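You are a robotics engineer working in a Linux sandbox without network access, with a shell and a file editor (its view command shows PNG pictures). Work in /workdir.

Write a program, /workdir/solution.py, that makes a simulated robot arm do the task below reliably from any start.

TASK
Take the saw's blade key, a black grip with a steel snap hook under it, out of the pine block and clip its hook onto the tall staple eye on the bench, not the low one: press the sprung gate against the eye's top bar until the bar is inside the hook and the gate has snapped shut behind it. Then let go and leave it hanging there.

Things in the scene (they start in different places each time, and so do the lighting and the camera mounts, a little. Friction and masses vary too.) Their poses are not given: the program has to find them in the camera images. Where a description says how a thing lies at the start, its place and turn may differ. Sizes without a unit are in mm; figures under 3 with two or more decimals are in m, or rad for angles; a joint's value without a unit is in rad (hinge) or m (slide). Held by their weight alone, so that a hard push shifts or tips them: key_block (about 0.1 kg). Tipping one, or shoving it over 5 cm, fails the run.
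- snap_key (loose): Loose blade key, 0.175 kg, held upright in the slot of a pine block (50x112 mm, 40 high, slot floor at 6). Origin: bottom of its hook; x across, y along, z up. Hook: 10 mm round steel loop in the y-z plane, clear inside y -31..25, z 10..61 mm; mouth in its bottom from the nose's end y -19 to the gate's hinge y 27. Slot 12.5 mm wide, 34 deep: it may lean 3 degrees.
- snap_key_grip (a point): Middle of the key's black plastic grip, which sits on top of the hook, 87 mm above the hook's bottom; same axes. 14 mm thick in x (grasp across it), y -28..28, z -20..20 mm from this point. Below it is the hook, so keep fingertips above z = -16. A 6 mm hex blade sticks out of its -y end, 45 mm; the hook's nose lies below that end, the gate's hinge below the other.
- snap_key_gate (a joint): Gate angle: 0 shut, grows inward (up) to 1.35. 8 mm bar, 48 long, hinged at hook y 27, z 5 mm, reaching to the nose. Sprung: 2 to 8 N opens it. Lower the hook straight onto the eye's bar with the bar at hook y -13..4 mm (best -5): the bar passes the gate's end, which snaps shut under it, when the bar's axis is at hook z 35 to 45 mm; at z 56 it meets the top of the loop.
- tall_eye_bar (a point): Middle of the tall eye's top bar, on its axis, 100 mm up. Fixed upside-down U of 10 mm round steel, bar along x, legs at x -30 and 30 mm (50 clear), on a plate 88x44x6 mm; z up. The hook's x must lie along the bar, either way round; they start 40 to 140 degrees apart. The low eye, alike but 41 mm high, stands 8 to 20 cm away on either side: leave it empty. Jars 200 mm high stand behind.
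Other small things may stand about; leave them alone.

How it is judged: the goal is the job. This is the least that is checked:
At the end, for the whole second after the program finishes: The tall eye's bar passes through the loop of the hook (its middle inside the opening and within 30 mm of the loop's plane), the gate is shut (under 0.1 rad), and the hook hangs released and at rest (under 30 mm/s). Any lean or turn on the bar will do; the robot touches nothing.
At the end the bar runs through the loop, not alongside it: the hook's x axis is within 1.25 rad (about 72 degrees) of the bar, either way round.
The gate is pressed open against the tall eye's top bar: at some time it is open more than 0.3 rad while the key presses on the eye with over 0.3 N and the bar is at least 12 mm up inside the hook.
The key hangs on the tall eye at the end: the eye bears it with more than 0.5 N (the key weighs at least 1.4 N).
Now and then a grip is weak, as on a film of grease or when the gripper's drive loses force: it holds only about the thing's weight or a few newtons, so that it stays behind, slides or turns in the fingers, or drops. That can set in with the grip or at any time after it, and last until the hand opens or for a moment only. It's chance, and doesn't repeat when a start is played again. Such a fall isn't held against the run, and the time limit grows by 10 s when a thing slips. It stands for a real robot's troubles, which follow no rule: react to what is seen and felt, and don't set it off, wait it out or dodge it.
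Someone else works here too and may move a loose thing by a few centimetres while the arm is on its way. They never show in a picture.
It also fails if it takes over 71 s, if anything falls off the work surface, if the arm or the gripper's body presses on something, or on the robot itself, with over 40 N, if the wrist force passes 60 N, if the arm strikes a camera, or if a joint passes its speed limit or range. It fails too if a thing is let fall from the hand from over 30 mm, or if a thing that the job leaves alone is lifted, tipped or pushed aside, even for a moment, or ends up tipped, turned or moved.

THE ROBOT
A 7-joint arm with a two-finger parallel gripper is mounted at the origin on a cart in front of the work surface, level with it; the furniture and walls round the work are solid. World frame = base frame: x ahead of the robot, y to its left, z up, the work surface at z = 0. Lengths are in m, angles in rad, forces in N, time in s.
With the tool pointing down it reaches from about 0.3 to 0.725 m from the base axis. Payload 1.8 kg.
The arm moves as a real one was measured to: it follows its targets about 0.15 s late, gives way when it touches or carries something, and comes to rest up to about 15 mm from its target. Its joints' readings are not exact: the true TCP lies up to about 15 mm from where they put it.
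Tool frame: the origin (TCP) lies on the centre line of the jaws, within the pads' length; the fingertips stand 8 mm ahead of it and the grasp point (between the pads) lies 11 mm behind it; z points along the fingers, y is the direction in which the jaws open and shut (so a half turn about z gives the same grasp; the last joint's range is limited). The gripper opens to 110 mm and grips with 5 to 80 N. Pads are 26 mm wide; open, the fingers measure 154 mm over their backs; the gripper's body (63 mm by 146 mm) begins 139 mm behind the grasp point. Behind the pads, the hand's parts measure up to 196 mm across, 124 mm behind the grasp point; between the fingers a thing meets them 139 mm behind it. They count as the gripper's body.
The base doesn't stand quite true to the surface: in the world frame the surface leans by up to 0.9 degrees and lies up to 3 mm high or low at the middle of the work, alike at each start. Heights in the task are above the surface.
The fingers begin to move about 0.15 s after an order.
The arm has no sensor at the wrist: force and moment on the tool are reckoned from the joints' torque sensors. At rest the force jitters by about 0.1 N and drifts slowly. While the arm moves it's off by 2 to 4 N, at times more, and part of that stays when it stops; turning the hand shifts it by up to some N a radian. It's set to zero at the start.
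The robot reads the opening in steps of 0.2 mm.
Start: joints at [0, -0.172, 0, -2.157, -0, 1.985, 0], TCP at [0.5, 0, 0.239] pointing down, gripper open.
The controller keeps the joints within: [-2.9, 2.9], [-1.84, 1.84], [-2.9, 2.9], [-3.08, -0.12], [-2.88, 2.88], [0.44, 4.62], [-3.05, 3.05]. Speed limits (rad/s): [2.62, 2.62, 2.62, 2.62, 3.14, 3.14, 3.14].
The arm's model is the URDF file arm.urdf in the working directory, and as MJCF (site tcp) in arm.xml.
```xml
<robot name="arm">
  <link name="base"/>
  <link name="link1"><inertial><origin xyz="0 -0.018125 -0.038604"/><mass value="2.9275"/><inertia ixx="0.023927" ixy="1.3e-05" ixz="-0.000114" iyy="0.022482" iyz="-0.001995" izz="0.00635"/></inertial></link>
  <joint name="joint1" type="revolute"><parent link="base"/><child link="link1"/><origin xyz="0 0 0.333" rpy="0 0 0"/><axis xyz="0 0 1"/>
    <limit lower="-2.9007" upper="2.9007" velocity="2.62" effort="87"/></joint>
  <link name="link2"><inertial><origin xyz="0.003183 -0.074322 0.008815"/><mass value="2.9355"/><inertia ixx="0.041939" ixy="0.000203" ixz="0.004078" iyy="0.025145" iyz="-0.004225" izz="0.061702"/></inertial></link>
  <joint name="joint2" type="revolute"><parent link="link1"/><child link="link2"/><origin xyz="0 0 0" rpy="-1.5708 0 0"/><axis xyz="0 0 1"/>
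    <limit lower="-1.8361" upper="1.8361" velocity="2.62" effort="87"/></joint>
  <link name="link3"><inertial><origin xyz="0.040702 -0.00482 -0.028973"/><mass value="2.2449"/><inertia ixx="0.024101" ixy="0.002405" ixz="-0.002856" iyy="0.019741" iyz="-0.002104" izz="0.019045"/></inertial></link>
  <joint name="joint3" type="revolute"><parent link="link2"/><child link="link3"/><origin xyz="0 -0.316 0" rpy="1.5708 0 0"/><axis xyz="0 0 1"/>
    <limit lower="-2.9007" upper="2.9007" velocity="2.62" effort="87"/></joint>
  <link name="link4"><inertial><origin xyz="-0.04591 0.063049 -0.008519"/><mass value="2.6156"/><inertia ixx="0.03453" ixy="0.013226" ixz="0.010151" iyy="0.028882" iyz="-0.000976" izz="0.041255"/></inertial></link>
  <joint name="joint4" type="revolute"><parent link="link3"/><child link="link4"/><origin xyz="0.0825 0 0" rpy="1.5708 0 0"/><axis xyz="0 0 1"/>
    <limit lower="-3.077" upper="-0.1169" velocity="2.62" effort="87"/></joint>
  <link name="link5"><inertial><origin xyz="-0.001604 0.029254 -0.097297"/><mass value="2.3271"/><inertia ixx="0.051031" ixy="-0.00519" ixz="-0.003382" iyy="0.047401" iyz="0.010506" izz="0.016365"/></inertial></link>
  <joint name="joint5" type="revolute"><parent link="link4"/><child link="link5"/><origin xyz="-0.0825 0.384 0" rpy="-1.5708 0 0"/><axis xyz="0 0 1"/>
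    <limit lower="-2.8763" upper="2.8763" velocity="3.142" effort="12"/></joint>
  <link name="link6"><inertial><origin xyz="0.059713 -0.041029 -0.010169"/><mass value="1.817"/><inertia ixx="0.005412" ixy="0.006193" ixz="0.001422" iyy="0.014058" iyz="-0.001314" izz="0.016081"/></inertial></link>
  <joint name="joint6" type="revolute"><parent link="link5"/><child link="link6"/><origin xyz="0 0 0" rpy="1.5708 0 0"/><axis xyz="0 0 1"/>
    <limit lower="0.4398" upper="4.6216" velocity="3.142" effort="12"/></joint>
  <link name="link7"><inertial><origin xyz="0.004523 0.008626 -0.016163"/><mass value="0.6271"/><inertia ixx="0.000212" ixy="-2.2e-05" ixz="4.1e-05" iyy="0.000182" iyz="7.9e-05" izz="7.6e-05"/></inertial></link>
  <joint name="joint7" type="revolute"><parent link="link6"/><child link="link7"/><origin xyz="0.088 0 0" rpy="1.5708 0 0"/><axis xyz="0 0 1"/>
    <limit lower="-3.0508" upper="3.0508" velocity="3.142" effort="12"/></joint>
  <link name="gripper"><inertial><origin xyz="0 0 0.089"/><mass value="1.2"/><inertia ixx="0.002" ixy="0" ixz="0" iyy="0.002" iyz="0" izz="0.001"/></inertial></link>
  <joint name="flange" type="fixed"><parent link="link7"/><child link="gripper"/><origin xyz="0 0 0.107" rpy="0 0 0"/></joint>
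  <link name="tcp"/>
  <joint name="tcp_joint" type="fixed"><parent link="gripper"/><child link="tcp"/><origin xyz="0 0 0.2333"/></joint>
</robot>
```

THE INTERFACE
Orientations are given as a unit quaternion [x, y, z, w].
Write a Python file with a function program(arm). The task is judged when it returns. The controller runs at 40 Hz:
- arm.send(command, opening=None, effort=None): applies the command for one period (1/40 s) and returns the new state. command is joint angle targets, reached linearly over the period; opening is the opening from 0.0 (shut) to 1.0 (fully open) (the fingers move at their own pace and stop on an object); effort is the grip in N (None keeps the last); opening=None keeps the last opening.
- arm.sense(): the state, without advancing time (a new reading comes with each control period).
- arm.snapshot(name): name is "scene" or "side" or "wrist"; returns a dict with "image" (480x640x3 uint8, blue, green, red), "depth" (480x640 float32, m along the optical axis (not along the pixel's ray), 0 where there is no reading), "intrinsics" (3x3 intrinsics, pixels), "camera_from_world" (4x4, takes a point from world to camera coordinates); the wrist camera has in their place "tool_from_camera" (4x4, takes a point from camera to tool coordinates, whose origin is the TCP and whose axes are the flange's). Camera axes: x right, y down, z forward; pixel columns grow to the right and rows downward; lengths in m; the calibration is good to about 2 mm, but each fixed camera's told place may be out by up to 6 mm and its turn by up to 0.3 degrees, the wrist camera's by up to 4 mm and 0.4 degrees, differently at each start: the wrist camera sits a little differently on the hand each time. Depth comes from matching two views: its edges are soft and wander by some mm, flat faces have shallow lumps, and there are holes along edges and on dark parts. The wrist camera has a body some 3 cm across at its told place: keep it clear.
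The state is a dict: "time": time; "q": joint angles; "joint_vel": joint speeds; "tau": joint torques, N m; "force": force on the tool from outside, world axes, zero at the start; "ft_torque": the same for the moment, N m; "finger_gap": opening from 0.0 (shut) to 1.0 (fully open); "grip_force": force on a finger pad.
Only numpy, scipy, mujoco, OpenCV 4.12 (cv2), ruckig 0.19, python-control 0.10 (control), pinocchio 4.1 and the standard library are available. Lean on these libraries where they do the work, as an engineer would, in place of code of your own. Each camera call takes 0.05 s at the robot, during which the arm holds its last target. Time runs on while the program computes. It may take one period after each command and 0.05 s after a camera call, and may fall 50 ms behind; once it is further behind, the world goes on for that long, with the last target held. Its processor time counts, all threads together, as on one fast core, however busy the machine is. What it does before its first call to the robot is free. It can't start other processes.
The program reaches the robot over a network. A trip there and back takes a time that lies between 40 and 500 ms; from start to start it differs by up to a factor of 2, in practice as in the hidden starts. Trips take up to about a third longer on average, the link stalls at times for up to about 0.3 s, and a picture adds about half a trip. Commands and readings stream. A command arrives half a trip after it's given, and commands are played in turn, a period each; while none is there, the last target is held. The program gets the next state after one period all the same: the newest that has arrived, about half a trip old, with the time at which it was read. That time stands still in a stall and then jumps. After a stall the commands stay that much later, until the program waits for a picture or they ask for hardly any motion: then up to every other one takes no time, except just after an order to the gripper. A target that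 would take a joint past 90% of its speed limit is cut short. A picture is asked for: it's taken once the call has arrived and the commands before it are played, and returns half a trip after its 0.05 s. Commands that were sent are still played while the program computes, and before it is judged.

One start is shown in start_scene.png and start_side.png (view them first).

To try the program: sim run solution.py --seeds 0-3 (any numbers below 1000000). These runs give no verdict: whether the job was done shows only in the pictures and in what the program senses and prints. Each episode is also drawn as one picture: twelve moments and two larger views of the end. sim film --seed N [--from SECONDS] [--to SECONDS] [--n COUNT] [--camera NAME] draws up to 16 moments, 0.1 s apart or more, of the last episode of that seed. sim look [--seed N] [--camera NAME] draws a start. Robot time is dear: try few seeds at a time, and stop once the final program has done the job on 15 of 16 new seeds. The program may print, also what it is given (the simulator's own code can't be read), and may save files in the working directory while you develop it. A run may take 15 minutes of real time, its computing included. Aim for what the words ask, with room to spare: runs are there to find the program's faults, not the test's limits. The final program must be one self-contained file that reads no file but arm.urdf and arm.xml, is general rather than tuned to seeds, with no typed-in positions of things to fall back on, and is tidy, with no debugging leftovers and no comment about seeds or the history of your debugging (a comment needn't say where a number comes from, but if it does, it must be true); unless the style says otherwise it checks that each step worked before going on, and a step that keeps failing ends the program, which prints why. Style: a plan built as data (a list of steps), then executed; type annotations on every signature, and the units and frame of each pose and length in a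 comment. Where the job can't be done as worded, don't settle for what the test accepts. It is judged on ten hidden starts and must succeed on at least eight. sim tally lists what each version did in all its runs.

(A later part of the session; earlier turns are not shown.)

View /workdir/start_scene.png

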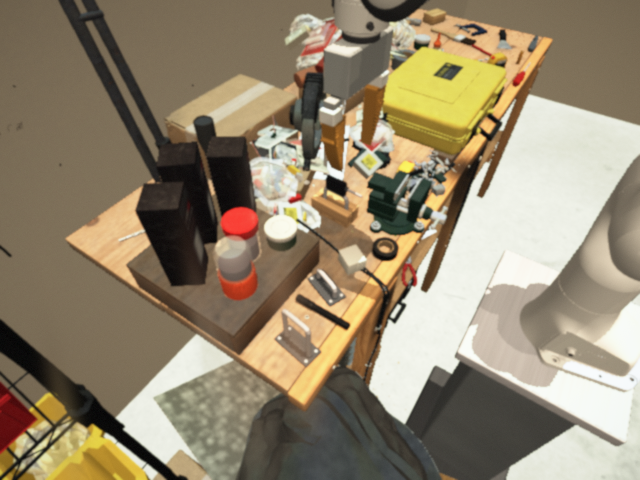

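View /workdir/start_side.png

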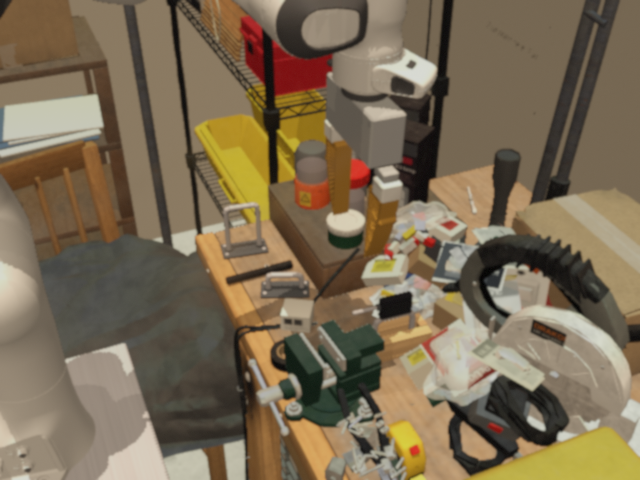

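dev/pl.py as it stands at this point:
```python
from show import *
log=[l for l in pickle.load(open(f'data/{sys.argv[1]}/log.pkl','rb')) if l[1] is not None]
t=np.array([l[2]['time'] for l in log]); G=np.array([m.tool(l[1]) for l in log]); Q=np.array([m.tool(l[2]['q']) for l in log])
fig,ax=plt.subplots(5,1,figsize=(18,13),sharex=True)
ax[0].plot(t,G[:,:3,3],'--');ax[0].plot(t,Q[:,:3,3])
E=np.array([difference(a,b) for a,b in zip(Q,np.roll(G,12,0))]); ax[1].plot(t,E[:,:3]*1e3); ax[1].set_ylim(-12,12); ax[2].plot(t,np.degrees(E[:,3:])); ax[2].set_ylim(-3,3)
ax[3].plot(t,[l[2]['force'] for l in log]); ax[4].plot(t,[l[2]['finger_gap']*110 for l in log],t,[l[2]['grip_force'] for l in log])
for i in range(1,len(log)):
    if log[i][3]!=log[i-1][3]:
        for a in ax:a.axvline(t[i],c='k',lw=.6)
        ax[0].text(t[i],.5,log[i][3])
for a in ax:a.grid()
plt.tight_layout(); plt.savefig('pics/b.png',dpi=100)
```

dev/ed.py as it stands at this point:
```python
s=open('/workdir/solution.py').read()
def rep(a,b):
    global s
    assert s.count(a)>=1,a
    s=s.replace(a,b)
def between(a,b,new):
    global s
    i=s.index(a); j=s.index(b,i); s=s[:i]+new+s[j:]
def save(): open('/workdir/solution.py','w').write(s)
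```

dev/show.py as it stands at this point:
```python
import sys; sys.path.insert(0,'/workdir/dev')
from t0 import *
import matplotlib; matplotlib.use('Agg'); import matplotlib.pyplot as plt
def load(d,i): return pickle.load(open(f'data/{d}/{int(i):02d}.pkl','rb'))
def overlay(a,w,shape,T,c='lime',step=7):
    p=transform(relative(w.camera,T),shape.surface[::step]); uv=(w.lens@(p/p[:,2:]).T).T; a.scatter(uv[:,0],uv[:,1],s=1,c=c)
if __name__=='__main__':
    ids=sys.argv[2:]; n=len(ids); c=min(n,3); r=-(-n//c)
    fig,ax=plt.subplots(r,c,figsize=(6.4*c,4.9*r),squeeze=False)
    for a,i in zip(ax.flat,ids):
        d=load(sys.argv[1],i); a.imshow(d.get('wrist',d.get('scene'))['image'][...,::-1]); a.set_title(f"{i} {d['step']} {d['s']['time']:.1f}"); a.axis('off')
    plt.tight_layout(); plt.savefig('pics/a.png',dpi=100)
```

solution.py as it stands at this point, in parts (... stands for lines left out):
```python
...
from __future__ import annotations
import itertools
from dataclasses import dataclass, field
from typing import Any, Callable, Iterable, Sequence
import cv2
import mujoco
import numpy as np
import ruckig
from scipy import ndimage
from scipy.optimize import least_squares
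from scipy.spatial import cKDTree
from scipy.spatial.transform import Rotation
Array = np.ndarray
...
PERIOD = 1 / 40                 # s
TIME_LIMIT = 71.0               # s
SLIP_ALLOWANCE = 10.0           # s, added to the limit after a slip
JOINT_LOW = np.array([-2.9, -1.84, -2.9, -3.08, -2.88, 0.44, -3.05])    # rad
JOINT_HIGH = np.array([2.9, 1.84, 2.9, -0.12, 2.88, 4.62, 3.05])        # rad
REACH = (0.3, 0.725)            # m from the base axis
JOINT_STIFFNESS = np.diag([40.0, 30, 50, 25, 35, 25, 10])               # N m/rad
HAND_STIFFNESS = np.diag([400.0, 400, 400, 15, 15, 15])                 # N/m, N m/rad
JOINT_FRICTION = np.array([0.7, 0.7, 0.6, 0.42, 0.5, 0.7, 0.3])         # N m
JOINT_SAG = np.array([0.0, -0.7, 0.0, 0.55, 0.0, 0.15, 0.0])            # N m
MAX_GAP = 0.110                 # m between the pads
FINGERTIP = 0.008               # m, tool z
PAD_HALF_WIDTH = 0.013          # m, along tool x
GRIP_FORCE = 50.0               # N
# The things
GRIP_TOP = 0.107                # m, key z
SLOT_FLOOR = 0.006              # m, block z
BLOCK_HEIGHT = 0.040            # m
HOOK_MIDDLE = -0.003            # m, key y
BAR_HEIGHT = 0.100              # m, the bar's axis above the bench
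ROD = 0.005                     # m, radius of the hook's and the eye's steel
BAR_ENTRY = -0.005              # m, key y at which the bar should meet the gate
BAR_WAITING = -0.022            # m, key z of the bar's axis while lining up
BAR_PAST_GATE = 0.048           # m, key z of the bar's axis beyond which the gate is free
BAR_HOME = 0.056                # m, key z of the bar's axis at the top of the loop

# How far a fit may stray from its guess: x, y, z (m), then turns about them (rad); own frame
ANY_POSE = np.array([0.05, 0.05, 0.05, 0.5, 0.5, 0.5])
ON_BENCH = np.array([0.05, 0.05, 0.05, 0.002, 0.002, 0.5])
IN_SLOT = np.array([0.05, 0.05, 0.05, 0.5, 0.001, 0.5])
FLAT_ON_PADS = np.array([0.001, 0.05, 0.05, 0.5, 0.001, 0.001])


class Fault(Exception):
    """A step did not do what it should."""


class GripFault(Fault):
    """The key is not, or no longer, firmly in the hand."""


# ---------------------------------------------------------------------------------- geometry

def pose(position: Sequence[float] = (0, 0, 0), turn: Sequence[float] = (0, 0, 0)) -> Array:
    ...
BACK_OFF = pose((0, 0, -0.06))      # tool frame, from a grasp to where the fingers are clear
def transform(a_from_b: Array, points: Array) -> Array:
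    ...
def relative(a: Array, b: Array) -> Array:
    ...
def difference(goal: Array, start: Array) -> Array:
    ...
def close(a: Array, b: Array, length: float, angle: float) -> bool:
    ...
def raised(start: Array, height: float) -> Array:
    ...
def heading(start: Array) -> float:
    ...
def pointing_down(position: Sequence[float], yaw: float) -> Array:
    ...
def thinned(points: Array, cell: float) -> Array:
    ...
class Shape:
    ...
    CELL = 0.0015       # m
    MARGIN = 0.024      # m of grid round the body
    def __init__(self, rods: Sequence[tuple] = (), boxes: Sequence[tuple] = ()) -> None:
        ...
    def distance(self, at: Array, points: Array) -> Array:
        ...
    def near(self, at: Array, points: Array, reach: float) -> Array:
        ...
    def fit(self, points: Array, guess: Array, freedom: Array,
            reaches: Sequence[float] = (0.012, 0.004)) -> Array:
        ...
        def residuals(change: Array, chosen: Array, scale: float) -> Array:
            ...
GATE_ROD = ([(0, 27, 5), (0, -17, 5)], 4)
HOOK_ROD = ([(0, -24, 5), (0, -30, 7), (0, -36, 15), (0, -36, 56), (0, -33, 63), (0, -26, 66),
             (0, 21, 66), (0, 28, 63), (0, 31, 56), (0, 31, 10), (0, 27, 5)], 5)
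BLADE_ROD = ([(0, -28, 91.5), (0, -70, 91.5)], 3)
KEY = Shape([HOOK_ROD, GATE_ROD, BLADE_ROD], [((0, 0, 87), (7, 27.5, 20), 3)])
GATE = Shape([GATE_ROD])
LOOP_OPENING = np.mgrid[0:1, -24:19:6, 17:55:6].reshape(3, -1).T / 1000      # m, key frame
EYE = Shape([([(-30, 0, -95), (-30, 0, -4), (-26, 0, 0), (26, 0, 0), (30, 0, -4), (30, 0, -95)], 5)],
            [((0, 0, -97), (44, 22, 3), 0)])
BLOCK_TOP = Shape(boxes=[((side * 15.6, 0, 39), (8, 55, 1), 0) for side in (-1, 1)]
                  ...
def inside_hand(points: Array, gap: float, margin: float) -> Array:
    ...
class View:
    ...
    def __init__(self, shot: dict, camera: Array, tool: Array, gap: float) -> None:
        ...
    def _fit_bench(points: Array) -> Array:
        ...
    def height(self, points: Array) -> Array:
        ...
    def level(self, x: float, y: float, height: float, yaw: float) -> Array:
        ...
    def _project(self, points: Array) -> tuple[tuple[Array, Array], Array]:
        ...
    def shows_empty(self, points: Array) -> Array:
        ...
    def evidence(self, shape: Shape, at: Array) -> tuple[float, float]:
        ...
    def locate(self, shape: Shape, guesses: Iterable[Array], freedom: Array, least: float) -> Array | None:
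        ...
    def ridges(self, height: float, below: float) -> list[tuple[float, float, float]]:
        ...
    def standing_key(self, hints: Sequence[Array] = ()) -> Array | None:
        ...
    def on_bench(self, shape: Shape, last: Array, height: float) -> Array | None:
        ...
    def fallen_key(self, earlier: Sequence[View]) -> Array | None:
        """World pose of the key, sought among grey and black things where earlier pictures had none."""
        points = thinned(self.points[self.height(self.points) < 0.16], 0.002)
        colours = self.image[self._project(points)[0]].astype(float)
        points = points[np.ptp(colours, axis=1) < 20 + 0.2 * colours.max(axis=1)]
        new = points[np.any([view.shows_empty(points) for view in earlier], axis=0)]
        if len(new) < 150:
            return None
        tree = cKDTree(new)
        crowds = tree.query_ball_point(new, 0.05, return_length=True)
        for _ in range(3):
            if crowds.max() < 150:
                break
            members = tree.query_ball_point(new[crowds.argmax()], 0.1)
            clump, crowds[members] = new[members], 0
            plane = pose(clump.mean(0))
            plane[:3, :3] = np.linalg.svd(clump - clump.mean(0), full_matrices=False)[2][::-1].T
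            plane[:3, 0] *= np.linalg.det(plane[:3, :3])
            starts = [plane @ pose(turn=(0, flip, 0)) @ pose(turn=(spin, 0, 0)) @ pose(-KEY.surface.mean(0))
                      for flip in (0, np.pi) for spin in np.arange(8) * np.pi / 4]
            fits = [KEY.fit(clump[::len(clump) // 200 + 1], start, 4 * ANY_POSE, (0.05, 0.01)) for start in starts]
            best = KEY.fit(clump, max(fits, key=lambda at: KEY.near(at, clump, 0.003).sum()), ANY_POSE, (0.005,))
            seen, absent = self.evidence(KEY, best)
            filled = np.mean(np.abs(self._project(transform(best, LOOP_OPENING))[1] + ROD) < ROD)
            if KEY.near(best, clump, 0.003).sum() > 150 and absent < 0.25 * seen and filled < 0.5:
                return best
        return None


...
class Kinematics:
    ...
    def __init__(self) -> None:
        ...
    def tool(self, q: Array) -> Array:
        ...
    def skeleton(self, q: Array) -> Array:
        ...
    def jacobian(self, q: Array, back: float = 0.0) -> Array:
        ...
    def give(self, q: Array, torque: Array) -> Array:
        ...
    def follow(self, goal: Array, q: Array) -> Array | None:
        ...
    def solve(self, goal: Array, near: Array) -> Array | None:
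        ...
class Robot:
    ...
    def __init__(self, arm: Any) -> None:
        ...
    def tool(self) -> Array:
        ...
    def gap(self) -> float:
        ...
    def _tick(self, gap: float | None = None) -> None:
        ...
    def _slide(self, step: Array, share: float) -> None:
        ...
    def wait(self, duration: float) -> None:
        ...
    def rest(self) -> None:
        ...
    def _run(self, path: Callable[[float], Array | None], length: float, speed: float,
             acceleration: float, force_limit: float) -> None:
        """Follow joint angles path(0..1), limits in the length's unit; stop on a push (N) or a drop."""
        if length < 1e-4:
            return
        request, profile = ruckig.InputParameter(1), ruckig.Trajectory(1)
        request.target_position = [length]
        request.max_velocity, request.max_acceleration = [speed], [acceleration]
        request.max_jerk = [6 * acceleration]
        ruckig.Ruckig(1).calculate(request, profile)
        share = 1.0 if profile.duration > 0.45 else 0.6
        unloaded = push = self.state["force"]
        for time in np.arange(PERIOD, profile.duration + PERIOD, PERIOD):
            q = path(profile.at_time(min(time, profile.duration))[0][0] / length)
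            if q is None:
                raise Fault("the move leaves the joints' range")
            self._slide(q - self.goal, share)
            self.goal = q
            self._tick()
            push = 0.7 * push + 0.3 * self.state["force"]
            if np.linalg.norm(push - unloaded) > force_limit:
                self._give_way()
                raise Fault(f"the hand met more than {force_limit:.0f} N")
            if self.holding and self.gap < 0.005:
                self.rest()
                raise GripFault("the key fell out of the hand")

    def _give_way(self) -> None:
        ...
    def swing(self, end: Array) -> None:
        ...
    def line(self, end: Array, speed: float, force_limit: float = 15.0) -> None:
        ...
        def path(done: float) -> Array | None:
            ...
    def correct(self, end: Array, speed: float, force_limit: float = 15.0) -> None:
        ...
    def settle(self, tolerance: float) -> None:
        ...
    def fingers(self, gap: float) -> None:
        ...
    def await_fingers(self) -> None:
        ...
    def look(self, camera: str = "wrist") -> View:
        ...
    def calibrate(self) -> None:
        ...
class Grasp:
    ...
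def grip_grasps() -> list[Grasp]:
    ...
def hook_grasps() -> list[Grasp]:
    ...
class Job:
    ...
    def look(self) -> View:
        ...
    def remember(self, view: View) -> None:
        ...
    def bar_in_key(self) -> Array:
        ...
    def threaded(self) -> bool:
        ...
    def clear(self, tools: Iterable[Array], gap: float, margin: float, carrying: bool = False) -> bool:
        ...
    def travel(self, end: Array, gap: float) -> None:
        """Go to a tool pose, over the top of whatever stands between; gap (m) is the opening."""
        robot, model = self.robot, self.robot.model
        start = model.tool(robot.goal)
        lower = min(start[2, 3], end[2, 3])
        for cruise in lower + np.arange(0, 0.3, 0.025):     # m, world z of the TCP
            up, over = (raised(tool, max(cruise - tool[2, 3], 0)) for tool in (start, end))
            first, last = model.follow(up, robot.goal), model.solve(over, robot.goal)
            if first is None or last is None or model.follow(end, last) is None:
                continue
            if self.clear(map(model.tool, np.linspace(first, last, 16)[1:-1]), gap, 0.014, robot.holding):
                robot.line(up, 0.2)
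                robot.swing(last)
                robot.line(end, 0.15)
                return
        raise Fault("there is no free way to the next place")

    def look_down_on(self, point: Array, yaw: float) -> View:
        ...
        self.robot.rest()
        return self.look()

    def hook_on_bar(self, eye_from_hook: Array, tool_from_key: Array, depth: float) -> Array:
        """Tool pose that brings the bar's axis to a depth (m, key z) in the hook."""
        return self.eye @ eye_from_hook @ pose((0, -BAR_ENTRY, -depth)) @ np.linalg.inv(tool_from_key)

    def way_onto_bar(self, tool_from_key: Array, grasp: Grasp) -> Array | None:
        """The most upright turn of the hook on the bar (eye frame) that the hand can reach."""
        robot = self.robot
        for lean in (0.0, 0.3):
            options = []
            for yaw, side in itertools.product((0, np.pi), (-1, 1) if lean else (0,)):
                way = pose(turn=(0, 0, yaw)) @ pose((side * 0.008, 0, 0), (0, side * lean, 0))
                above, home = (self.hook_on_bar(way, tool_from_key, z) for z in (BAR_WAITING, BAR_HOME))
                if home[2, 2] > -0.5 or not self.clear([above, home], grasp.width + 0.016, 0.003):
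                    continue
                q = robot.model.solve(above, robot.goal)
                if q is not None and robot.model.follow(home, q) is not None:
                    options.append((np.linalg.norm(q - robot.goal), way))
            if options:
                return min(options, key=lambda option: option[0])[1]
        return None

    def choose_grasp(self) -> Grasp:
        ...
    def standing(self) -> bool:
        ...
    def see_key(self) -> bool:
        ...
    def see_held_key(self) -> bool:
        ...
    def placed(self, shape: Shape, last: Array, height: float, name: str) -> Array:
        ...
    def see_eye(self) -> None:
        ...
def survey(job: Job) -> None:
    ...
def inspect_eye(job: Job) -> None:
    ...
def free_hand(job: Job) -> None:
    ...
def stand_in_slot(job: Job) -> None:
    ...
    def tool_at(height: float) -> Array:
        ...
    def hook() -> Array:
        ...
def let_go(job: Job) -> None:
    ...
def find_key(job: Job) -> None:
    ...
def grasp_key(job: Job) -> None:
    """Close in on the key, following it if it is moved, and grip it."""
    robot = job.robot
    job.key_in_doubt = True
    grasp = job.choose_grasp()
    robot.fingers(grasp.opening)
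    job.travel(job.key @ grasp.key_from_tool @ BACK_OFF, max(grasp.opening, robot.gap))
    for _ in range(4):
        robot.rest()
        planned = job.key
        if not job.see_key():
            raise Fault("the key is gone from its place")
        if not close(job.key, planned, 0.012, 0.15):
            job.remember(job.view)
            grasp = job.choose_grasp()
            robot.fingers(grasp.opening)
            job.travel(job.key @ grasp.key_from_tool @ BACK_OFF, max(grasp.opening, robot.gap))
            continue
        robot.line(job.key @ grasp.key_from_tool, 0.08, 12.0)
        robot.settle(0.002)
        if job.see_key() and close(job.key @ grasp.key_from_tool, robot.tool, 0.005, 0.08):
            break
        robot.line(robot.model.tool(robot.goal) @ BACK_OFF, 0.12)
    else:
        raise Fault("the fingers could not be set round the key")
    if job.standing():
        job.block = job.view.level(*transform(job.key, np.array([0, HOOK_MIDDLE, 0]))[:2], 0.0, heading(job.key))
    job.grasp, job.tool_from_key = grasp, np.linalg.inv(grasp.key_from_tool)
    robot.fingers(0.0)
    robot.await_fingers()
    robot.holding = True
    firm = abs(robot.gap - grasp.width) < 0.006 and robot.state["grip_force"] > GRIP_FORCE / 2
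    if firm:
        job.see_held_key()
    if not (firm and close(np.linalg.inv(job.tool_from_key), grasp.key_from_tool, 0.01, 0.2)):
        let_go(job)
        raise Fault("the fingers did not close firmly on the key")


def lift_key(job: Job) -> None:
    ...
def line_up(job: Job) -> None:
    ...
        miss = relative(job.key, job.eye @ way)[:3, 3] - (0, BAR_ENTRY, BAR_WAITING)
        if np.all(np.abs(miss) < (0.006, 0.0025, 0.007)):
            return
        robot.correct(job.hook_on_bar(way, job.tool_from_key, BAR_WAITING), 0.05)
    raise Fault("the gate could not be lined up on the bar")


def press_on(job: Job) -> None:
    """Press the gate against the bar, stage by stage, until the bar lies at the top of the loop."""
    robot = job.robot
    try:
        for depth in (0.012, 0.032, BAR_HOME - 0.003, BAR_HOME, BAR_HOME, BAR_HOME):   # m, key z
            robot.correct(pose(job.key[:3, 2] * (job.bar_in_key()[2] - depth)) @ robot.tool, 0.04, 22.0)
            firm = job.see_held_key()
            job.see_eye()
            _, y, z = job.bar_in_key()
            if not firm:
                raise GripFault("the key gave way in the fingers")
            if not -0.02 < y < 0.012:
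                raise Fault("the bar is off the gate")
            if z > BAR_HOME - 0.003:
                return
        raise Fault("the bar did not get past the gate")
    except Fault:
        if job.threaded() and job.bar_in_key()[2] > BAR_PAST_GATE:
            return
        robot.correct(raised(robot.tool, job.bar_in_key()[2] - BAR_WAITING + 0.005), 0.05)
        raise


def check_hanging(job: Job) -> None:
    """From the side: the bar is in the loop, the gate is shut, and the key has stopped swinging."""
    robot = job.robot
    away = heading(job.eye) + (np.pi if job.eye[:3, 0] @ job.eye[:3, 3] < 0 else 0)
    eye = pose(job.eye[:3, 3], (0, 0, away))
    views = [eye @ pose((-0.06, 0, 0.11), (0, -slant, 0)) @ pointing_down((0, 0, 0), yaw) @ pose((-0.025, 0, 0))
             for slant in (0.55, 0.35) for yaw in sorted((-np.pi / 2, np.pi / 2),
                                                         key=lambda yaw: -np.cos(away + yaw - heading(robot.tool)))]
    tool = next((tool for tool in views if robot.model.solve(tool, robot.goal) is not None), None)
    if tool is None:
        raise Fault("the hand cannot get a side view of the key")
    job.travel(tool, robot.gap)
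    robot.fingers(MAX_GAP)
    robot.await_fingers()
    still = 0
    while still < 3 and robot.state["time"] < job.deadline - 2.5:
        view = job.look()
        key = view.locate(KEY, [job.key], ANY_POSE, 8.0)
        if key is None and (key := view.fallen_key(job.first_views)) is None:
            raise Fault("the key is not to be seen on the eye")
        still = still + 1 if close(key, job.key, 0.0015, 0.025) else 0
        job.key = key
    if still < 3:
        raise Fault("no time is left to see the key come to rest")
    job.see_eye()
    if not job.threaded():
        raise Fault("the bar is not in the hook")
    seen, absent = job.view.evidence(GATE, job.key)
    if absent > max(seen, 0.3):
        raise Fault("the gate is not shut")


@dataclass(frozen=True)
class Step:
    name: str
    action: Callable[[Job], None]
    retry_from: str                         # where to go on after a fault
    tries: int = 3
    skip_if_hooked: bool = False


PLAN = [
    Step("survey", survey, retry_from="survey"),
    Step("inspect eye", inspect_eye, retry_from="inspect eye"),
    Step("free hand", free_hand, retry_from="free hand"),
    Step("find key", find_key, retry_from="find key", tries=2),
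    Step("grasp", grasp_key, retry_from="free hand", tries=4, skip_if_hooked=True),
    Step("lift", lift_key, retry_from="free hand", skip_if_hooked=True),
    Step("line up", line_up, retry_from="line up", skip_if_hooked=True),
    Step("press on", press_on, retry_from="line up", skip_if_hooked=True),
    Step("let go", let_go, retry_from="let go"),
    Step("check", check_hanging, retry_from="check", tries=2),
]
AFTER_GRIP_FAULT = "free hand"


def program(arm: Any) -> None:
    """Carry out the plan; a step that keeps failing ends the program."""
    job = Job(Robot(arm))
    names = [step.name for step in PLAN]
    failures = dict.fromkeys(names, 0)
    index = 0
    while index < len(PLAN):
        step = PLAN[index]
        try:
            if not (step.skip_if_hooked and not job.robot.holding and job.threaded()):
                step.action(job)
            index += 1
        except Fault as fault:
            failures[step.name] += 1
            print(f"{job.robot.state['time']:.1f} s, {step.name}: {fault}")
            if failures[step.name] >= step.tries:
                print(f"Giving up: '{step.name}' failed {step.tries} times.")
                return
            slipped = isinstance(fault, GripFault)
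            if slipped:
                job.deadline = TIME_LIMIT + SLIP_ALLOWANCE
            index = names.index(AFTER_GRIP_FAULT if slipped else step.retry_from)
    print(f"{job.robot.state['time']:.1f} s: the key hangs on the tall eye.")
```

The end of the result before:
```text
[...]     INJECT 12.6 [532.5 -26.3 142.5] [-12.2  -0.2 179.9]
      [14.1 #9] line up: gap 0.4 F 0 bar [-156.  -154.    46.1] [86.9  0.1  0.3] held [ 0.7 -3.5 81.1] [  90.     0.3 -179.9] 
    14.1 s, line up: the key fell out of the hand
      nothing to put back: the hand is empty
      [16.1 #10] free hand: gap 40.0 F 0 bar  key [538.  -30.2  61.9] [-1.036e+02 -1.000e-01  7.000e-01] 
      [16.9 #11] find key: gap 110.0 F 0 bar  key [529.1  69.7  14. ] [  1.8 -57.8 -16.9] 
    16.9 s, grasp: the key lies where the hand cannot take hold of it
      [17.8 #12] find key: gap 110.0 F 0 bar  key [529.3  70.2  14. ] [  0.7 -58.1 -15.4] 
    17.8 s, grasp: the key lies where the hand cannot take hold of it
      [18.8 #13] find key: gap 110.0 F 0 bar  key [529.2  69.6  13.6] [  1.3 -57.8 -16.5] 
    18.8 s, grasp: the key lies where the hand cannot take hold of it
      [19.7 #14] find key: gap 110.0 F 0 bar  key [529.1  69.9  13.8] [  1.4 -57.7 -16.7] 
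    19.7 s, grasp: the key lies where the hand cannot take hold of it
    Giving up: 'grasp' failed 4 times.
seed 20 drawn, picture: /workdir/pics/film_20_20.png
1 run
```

```bash
cd /workdir; python dev/pl.py s2_1795; python - <<'E'
import cv2,pickle,numpy as np
L=[('s1_1801',13),('s1_1801',14),('s1_1801',15),('s2_1795',19),('s2_1795',25),('s2_1795',26),('s3_1800',8),('s3_1800',23),('s4_1805',11)]
I=[pickle.load(open(f'data/{d}/{i:02d}.pkl','rb'))['wrist']['image'] for d,i in L]
cv2.imwrite('pics/a.png',np.vstack([np.hstack(I[i:i+3]) for i in(0,3,6)]))
E
```

View /workdir/pics/a.png

View /workdir/pics/b.png

```text
import 2.4026200771331787
```

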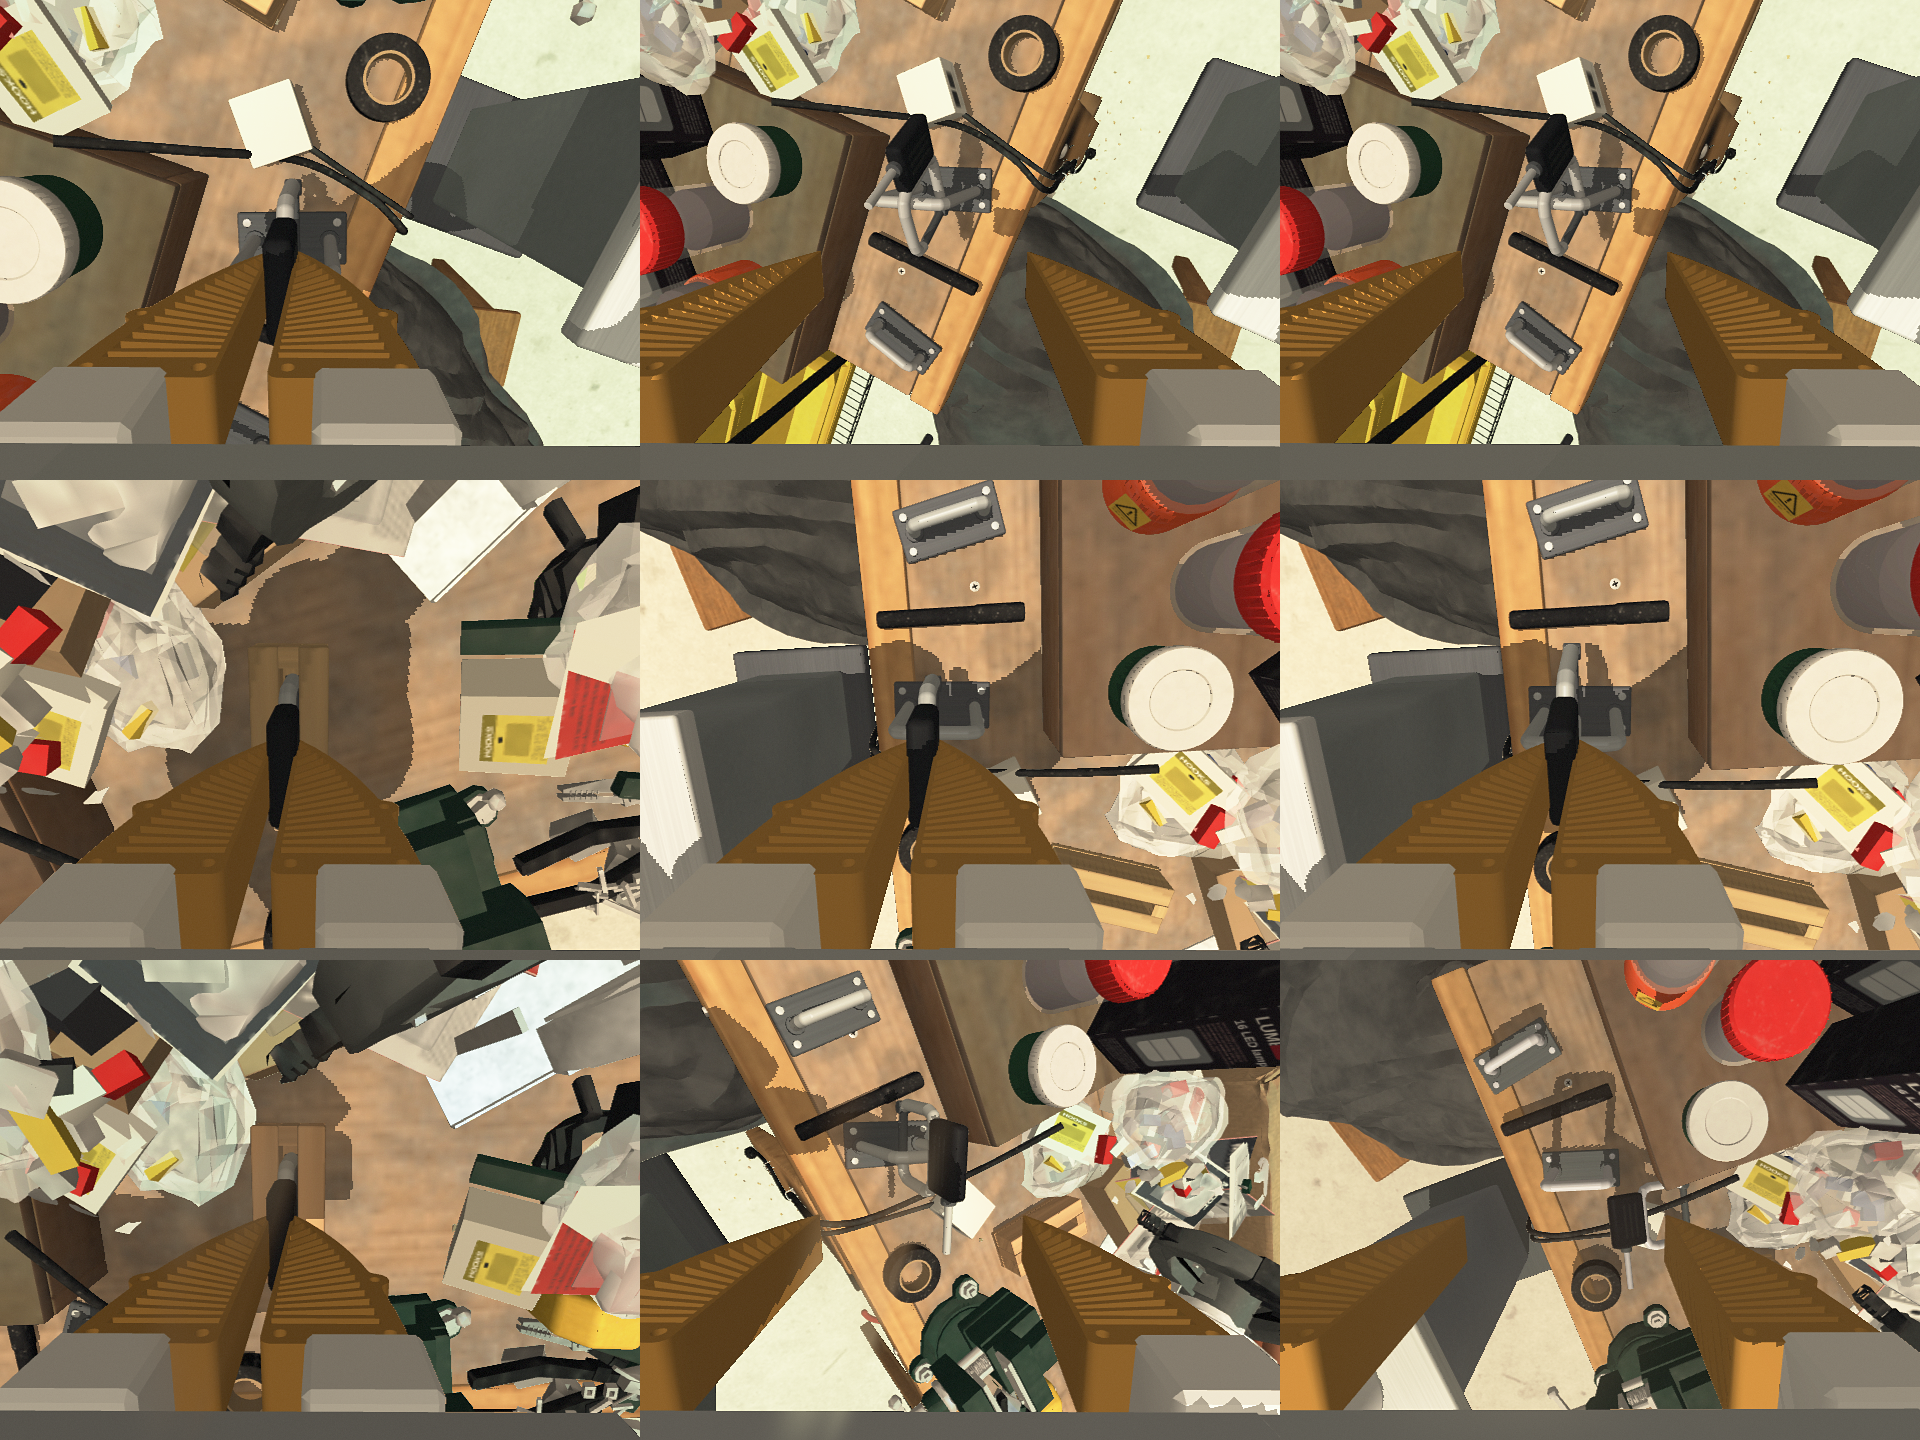

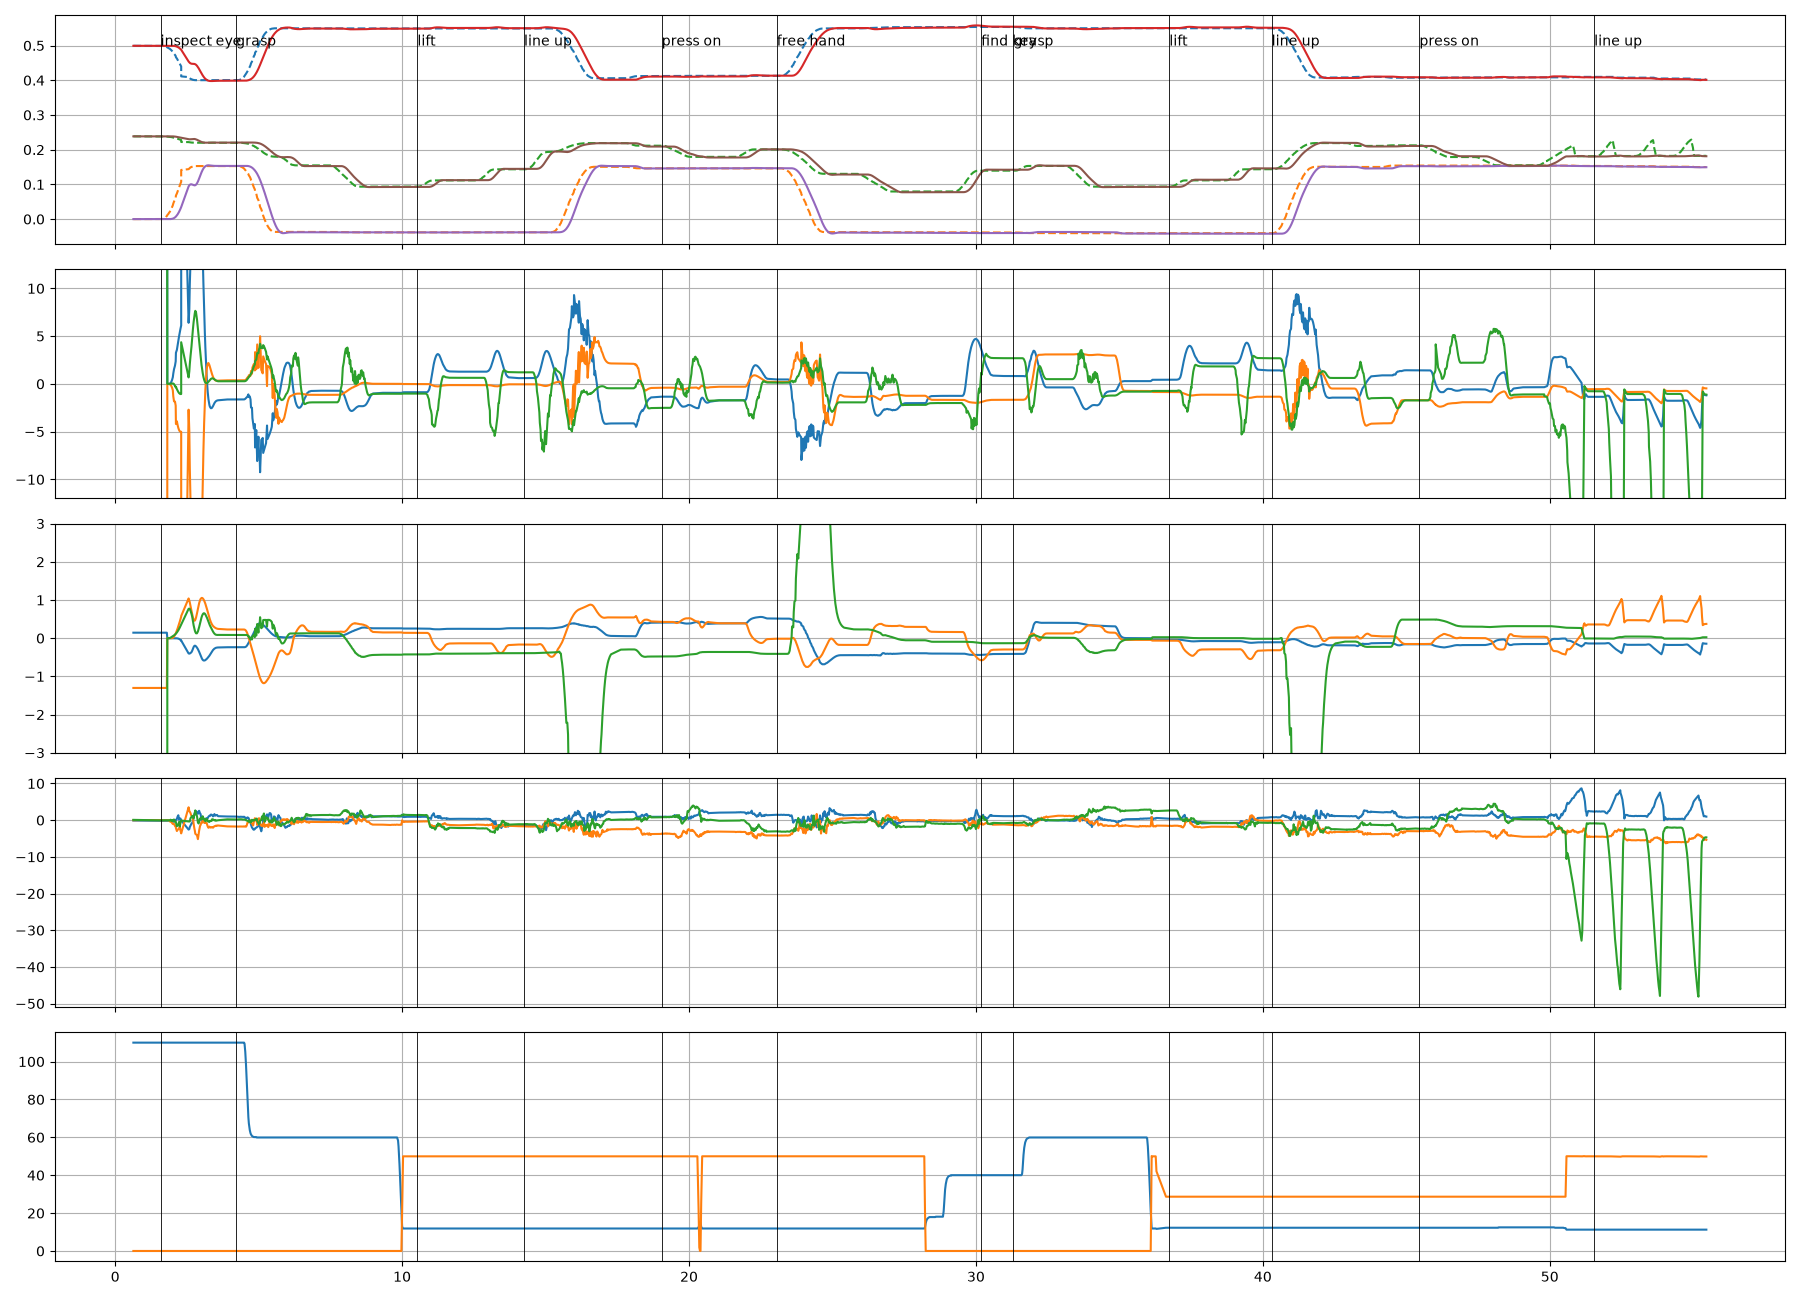

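```bash
cd /workdir/dev; python - <<'E'
from ed import *
between("def press_on","def check_hanging",'''def press_on(job: Job) -> None:
    """Press the gate against the bar, stage by stage, until the bar has passed the gate's end.

    The gate's push may turn the key in the fingers; that does no harm while the bar gains ground.
    """
    robot = job.robot
    try:
        for stage in range(6):
            before = job.bar_in_key()
            depth = min(before[2] + 0.024 if stage else 0.012, BAR_HOME - 0.002)    # m, key z
            job.move_bar_to(before[1], depth, 22.0)
            firm = job.see_held_key()
            job.see_eye()
            _, y, z = job.bar_in_key()
            if job.threaded() and np.hypot(y - HINGE[0], z - HINGE[1]) > GATE_SWEEP:
                return
            if not firm and (z < 0.01 or z < before[2] + 0.004):
                raise GripFault("the key gave way in the fingers")
            if z < 0.01 and not -0.016 < y < 0.01:
                raise Fault("the bar is off the gate")
        raise Fault("the bar did not get past the gate")
    except Fault:
        if robot.gap > 0.005 and not back_out(job):
            return
        raise


def back_out(job: Job) -> bool:
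    """Lift the hook off the bar again; False if the shut gate keeps it on."""
    try:
        if job.bar_in_key()[2] > 0.01:
            job.move_bar_to(BAR_ENTRY, 0.008, 12.0)
        job.move_bar_to(job.bar_in_key()[1], BAR_WAITING - 0.005, 10.0, 0.03)
    except Blocked:
        job.see_held_key()
        job.see_eye()
        return not job.threaded()
    return True


def seat_hook(job: Job) -> None:
    """Bring the top of the loop down on the bar, over the key's middle, so that it has no fall."""
    if not job.robot.holding:
        return
    for _ in range(3):
        _, y, z = job.bar_in_key()
        if z > BAR_HOME - 0.003 and abs(y - BAR_ENTRY) < 0.005:
            return
        job.move_bar_to(BAR_ENTRY, BAR_HOME - 0.001, 12.0)
        job.see_held_key()
        job.see_eye()
    if job.bar_in_key()[2] < BAR_HOME - 0.015:
        raise Fault("the loop does not come down on the bar")


''')
rep('''    def way_onto_bar(''','''    def move_bar_to(self, y: float, z: float, force_limit: float, speed: float = 0.04) -> None:
        """Shift the held key (m/s, stopping at N) so that the bar comes to lie at key y, z (m)."""
        shift = self.key[:3, :3] @ (self.bar_in_key() - (0, y, z))
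        try:
            self.robot.correct(pose(shift) @ self.robot.tool, speed, force_limit)
        finally:
            self.key = self.robot.tool @ self.tool_from_key

    def way_onto_bar(''')
rep("BAR_PAST_GATE = 0.048           # m, key z of the bar's axis beyond which the gate is free\n","")
rep("BAR_ENTRY =","HINGE = (0.027, 0.005)          # m, key y and z\nGATE_SWEEP = 0.055              # m from the hinge: a bar with its axis further off frees the gate\nBAR_ENTRY =")
rep('class GripFault(Fault):','class Blocked(Fault):\n    """A move was stopped by the force on the hand."""\n\n\nclass GripFault(Fault):')
rep('raise Fault(f"the hand met','raise Blocked(f"the hand met')
rep('''    Step("let go"''','''    Step("seat", seat_hook, retry_from="seat", after_slip="let go"),\n    Step("let go"''')
rep('''    tries: int = 3\n''','''    after_slip: str = "free hand"           # where to go on after a fault of the grip\n    tries: int = 3\n''')
rep('AFTER_GRIP_FAULT = "free hand"\n',''); rep("AFTER_GRIP_FAULT if","step.after_slip if")
rep("robot.line(up, 0.2)","robot.line(up, 0.15)"); rep("robot.line(end, 0.15)","robot.line(end, 0.1)"); rep("key_from_tool, 0.08, 12.0)","key_from_tool, 0.06, 10.0)")
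rep("self.height(self.points) < 0.16]","self.height(self.points) < 0.2]")
rep("> 150 and absent < 0.25 * seen and filled < 0.5","> 150 and seen > max(7.0, 4 * absent) and filled < 0.5")
save()
E
cd ..; cat > dev/t5.py <<'E'
from show import *
L=loader('s1_1801'); first=[L(2),L(4)]
for i in (14,15,16):
    w=L(i); k=w.fallen_key(first); print(i,pp(k),k is not None and w.evidence(KEY,k))
L=loader('n2_1667'); first=[L(2),L(4)]
for i in range(15,33,2):
    w=L(i); k=w.fallen_key(first); print(i,pp(k),k is not None and w.evidence(KEY,k))
E
python dev/t5.py
cat > dev/t6.py <<'E'
from show import *
import collections
D=sys.argv[1]; L=loader(D); i=int(sys.argv[2])
class R: pass
r=R(); r.model=m; r.goal=load(D,i)['s']['q']; job=Job(r); a,b=L(2),L(4); job.key=a.standing_key(); job.remember(a); job.remember(b)
job.eye=b.locate(EYE,[b.level(x,y,.1,w) for x,y,w in b.ridges(.105,.025)],ON_BENCH,5); print(pp(job.eye))
w=job.view=L(i); job.key=w.fallen_key([a,b]); print(pp(job.key)); job.remember(w)
corners = np.array([(x, y, FINGERTIP) for x in (-PAD_HALF_WIDTH, PAD_HALF_WIDTH) for y in (-0.04, 0.04)])
def hits(T,gap,mg):
    L=transform(np.linalg.inv(T),job.surroundings); h=inside_hand(L,gap,mg); return int(h.sum()), (job.surroundings[h].mean(0)*1e3,L[h].mean(0)*1e3) if h.any() else ''
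for n,g in enumerate(grip_grasps()+hook_grasps()):
    T=job.key@g.key_from_tool
    if T[2,2]>-.6: continue
    print(n,g.width,round(T[2,2],2),round(w.height(transform(T,corners)).min()*1e3),hits(T,g.opening,.001),m.solve(T,r.goal) is not None,pp(job.way_onto_bar(np.linalg.inv(g.key_from_tool),g)))
fig,ax=plt.subplots(1,2,figsize=(20,9)); ax[0].imshow(w.image[...,::-1]); overlay(ax[0],w,KEY,job.key,step=25)
P=job.surroundings; P=P[np.argsort(P[:,2])]; ax[1].scatter(-P[:,1],P[:,0],c=P[:,2],s=6,cmap='turbo',vmax=.15); K=transform(job.key,KEY.surface[::20]); ax[1].scatter(-K[:,1],K[:,0],c='k',s=2); ax[1].set_aspect(1); ax[1].set_xlim(-.4,.15); ax[1].set_ylim(.3,.7); plt.tight_layout(); plt.savefig('pics/a.png')
E
python dev/t6.py s4_1805 11
```

View /workdir/pics/a.png

```text
import 2.396730422973633
14 None False
15 None False
16 [409.4 177.1  58.4] [-160.6    0.3  -58.8] (13.37716874364904, 0.29203975847041097)
15 [432.6 283.7  47.4] [-19.6   1.6   0.2] (8.06195466715889, 1.8736277299161426)
17 [435.3 283.7  47.4] [-19.6   0.1   0.7] (8.50208726570321, 0.2980462848882549)
19 [435.7 284.2  47.3] [-20.3  -0.    1.1] (8.207398909128708, 0.6181331557861806)
21 [435.4 283.8  47.5] [-19.9   0.2   1. ] (8.370933311450043, 0.4917091564193565)
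23 [436.4 283.9  47.5] [-19.5  -0.4   1.1] (8.318375120817192, 0.17777517215545724)
25 [434.9 283.7  47.4] [-19.8   0.3   1. ] (8.508301673566171, 0.45557985356521524)
27 [435.3 284.1  47.3] [-19.5   0.2   1.1] (8.544468949751359, 0.5220184537673005)
29 None False
31 [434.  284.   47.2] [-18.6  -0.4   0.6] (9.981509511449662, 0.4413720530227082)
import 1.294847011566162
[424.4 158.2 105.7] [-18.8  -0.6   0.2]
[529.3  69.7  13.9] [  1.8 -57.9 -17.1]
12 0.076 -0.99 13 (377, (array([515.6, 154.4,  87.7]), array([  1. , -70.2, -64.4]))) True [0. 0. 0.] [180.   0.   0.]
13 0.076 -0.99 13 (377, (array([515.6, 154.4,  87.7]), array([ -1. ,  70.2, -64.4]))) True [0. 0. 0.] [180.   0.   0.]
16 0.076 -0.99 7 (521, (array([528.2, 155.9,  97.9]), array([  3.7, -72.8, -81.1]))) True [0. 0. 0.] [180.   0.   0.]
17 0.076 -0.99 7 (521, (array([528.2, 155.9,  97.9]), array([ -3.7,  72.8, -81.1]))) True [0. 0. 0.] [180.   0.   0.]
20 0.076 -0.97 8 (939, (array([547.5, 156. , 114.3]), array([  7.7, -74.5, -98.5]))) True [ 8. -0.  0.] [180.  -17.2   0. ]
21 0.076 -0.97 8 (939, (array([547.5, 156. , 114.3]), array([ -7.7,  74.5, -98.5]))) True [ 8. -0.  0.] [180.  -17.2   0. ]
24 0.076 -0.97 2 (1137, (array([563.2, 150.3, 123.9]), array([  10.9,  -70.9, -114.7]))) True [ 8. -0.  0.] [180.  -17.2   0. ]
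25 0.076 -0.97 2 (1137, (array([563.2, 150.3, 123.9]), array([ -10.9,   70.9, -114.7]))) True [ 8. -0.  0.] [180.  -17.2   0. ]
28 0.076 -0.99 18 (381, (array([518. , 152.1,  87.9]), array([  0.5, -68.5, -59.3]))) True [0. 0. 0.] [180.   0.   0.]
29 0.076 -0.99 18 (381, (array([518. , 152.1,  87.9]), array([ -0.5,  68.5, -59.3]))) True [0. 0. 0.] [180.   0.   0.]
32 0.076 -0.99 12 (471, (array([528.2, 152.7,  95.2]), array([  0.9, -70.1, -73. ]))) True [0. 0. 0.] [180.   0.   0.]
33 0.076 -0.99 12 (471, (array([528.2, 152.7,  95.2]), array([ -0.9,  70.1, -73. ]))) True [0. 0. 0.] [180.   0.   0.]
36 0.076 -0.97 13 (714, (array([543.1, 154.2, 110.1]), array([  2.6, -72.5, -87.7]))) True [ 8. -0.  0.] [180.  -17.2   0. ]
37 0.076 -0.97 13 (714, (array([543.1, 154.2, 110.1]), array([ -2.6,  72.5, -87.7]))) True [ 8. -0.  0.] [180.  -17.2   0. ]
40 0.076 -0.97 7 (958, (array([562.6, 151.8, 120.4]), array([   8.6,  -72.8, -105.8]))) True [ 8. -0.  0.] [180.  -17.2   0. ]
41 0.076 -0.97 7 (958, (array([562.6, 151.8, 120.4]), array([  -8.6,   72.8, -105.8]))) True [ 8. -0.  0.] [180.  -17.2   0. ]
```

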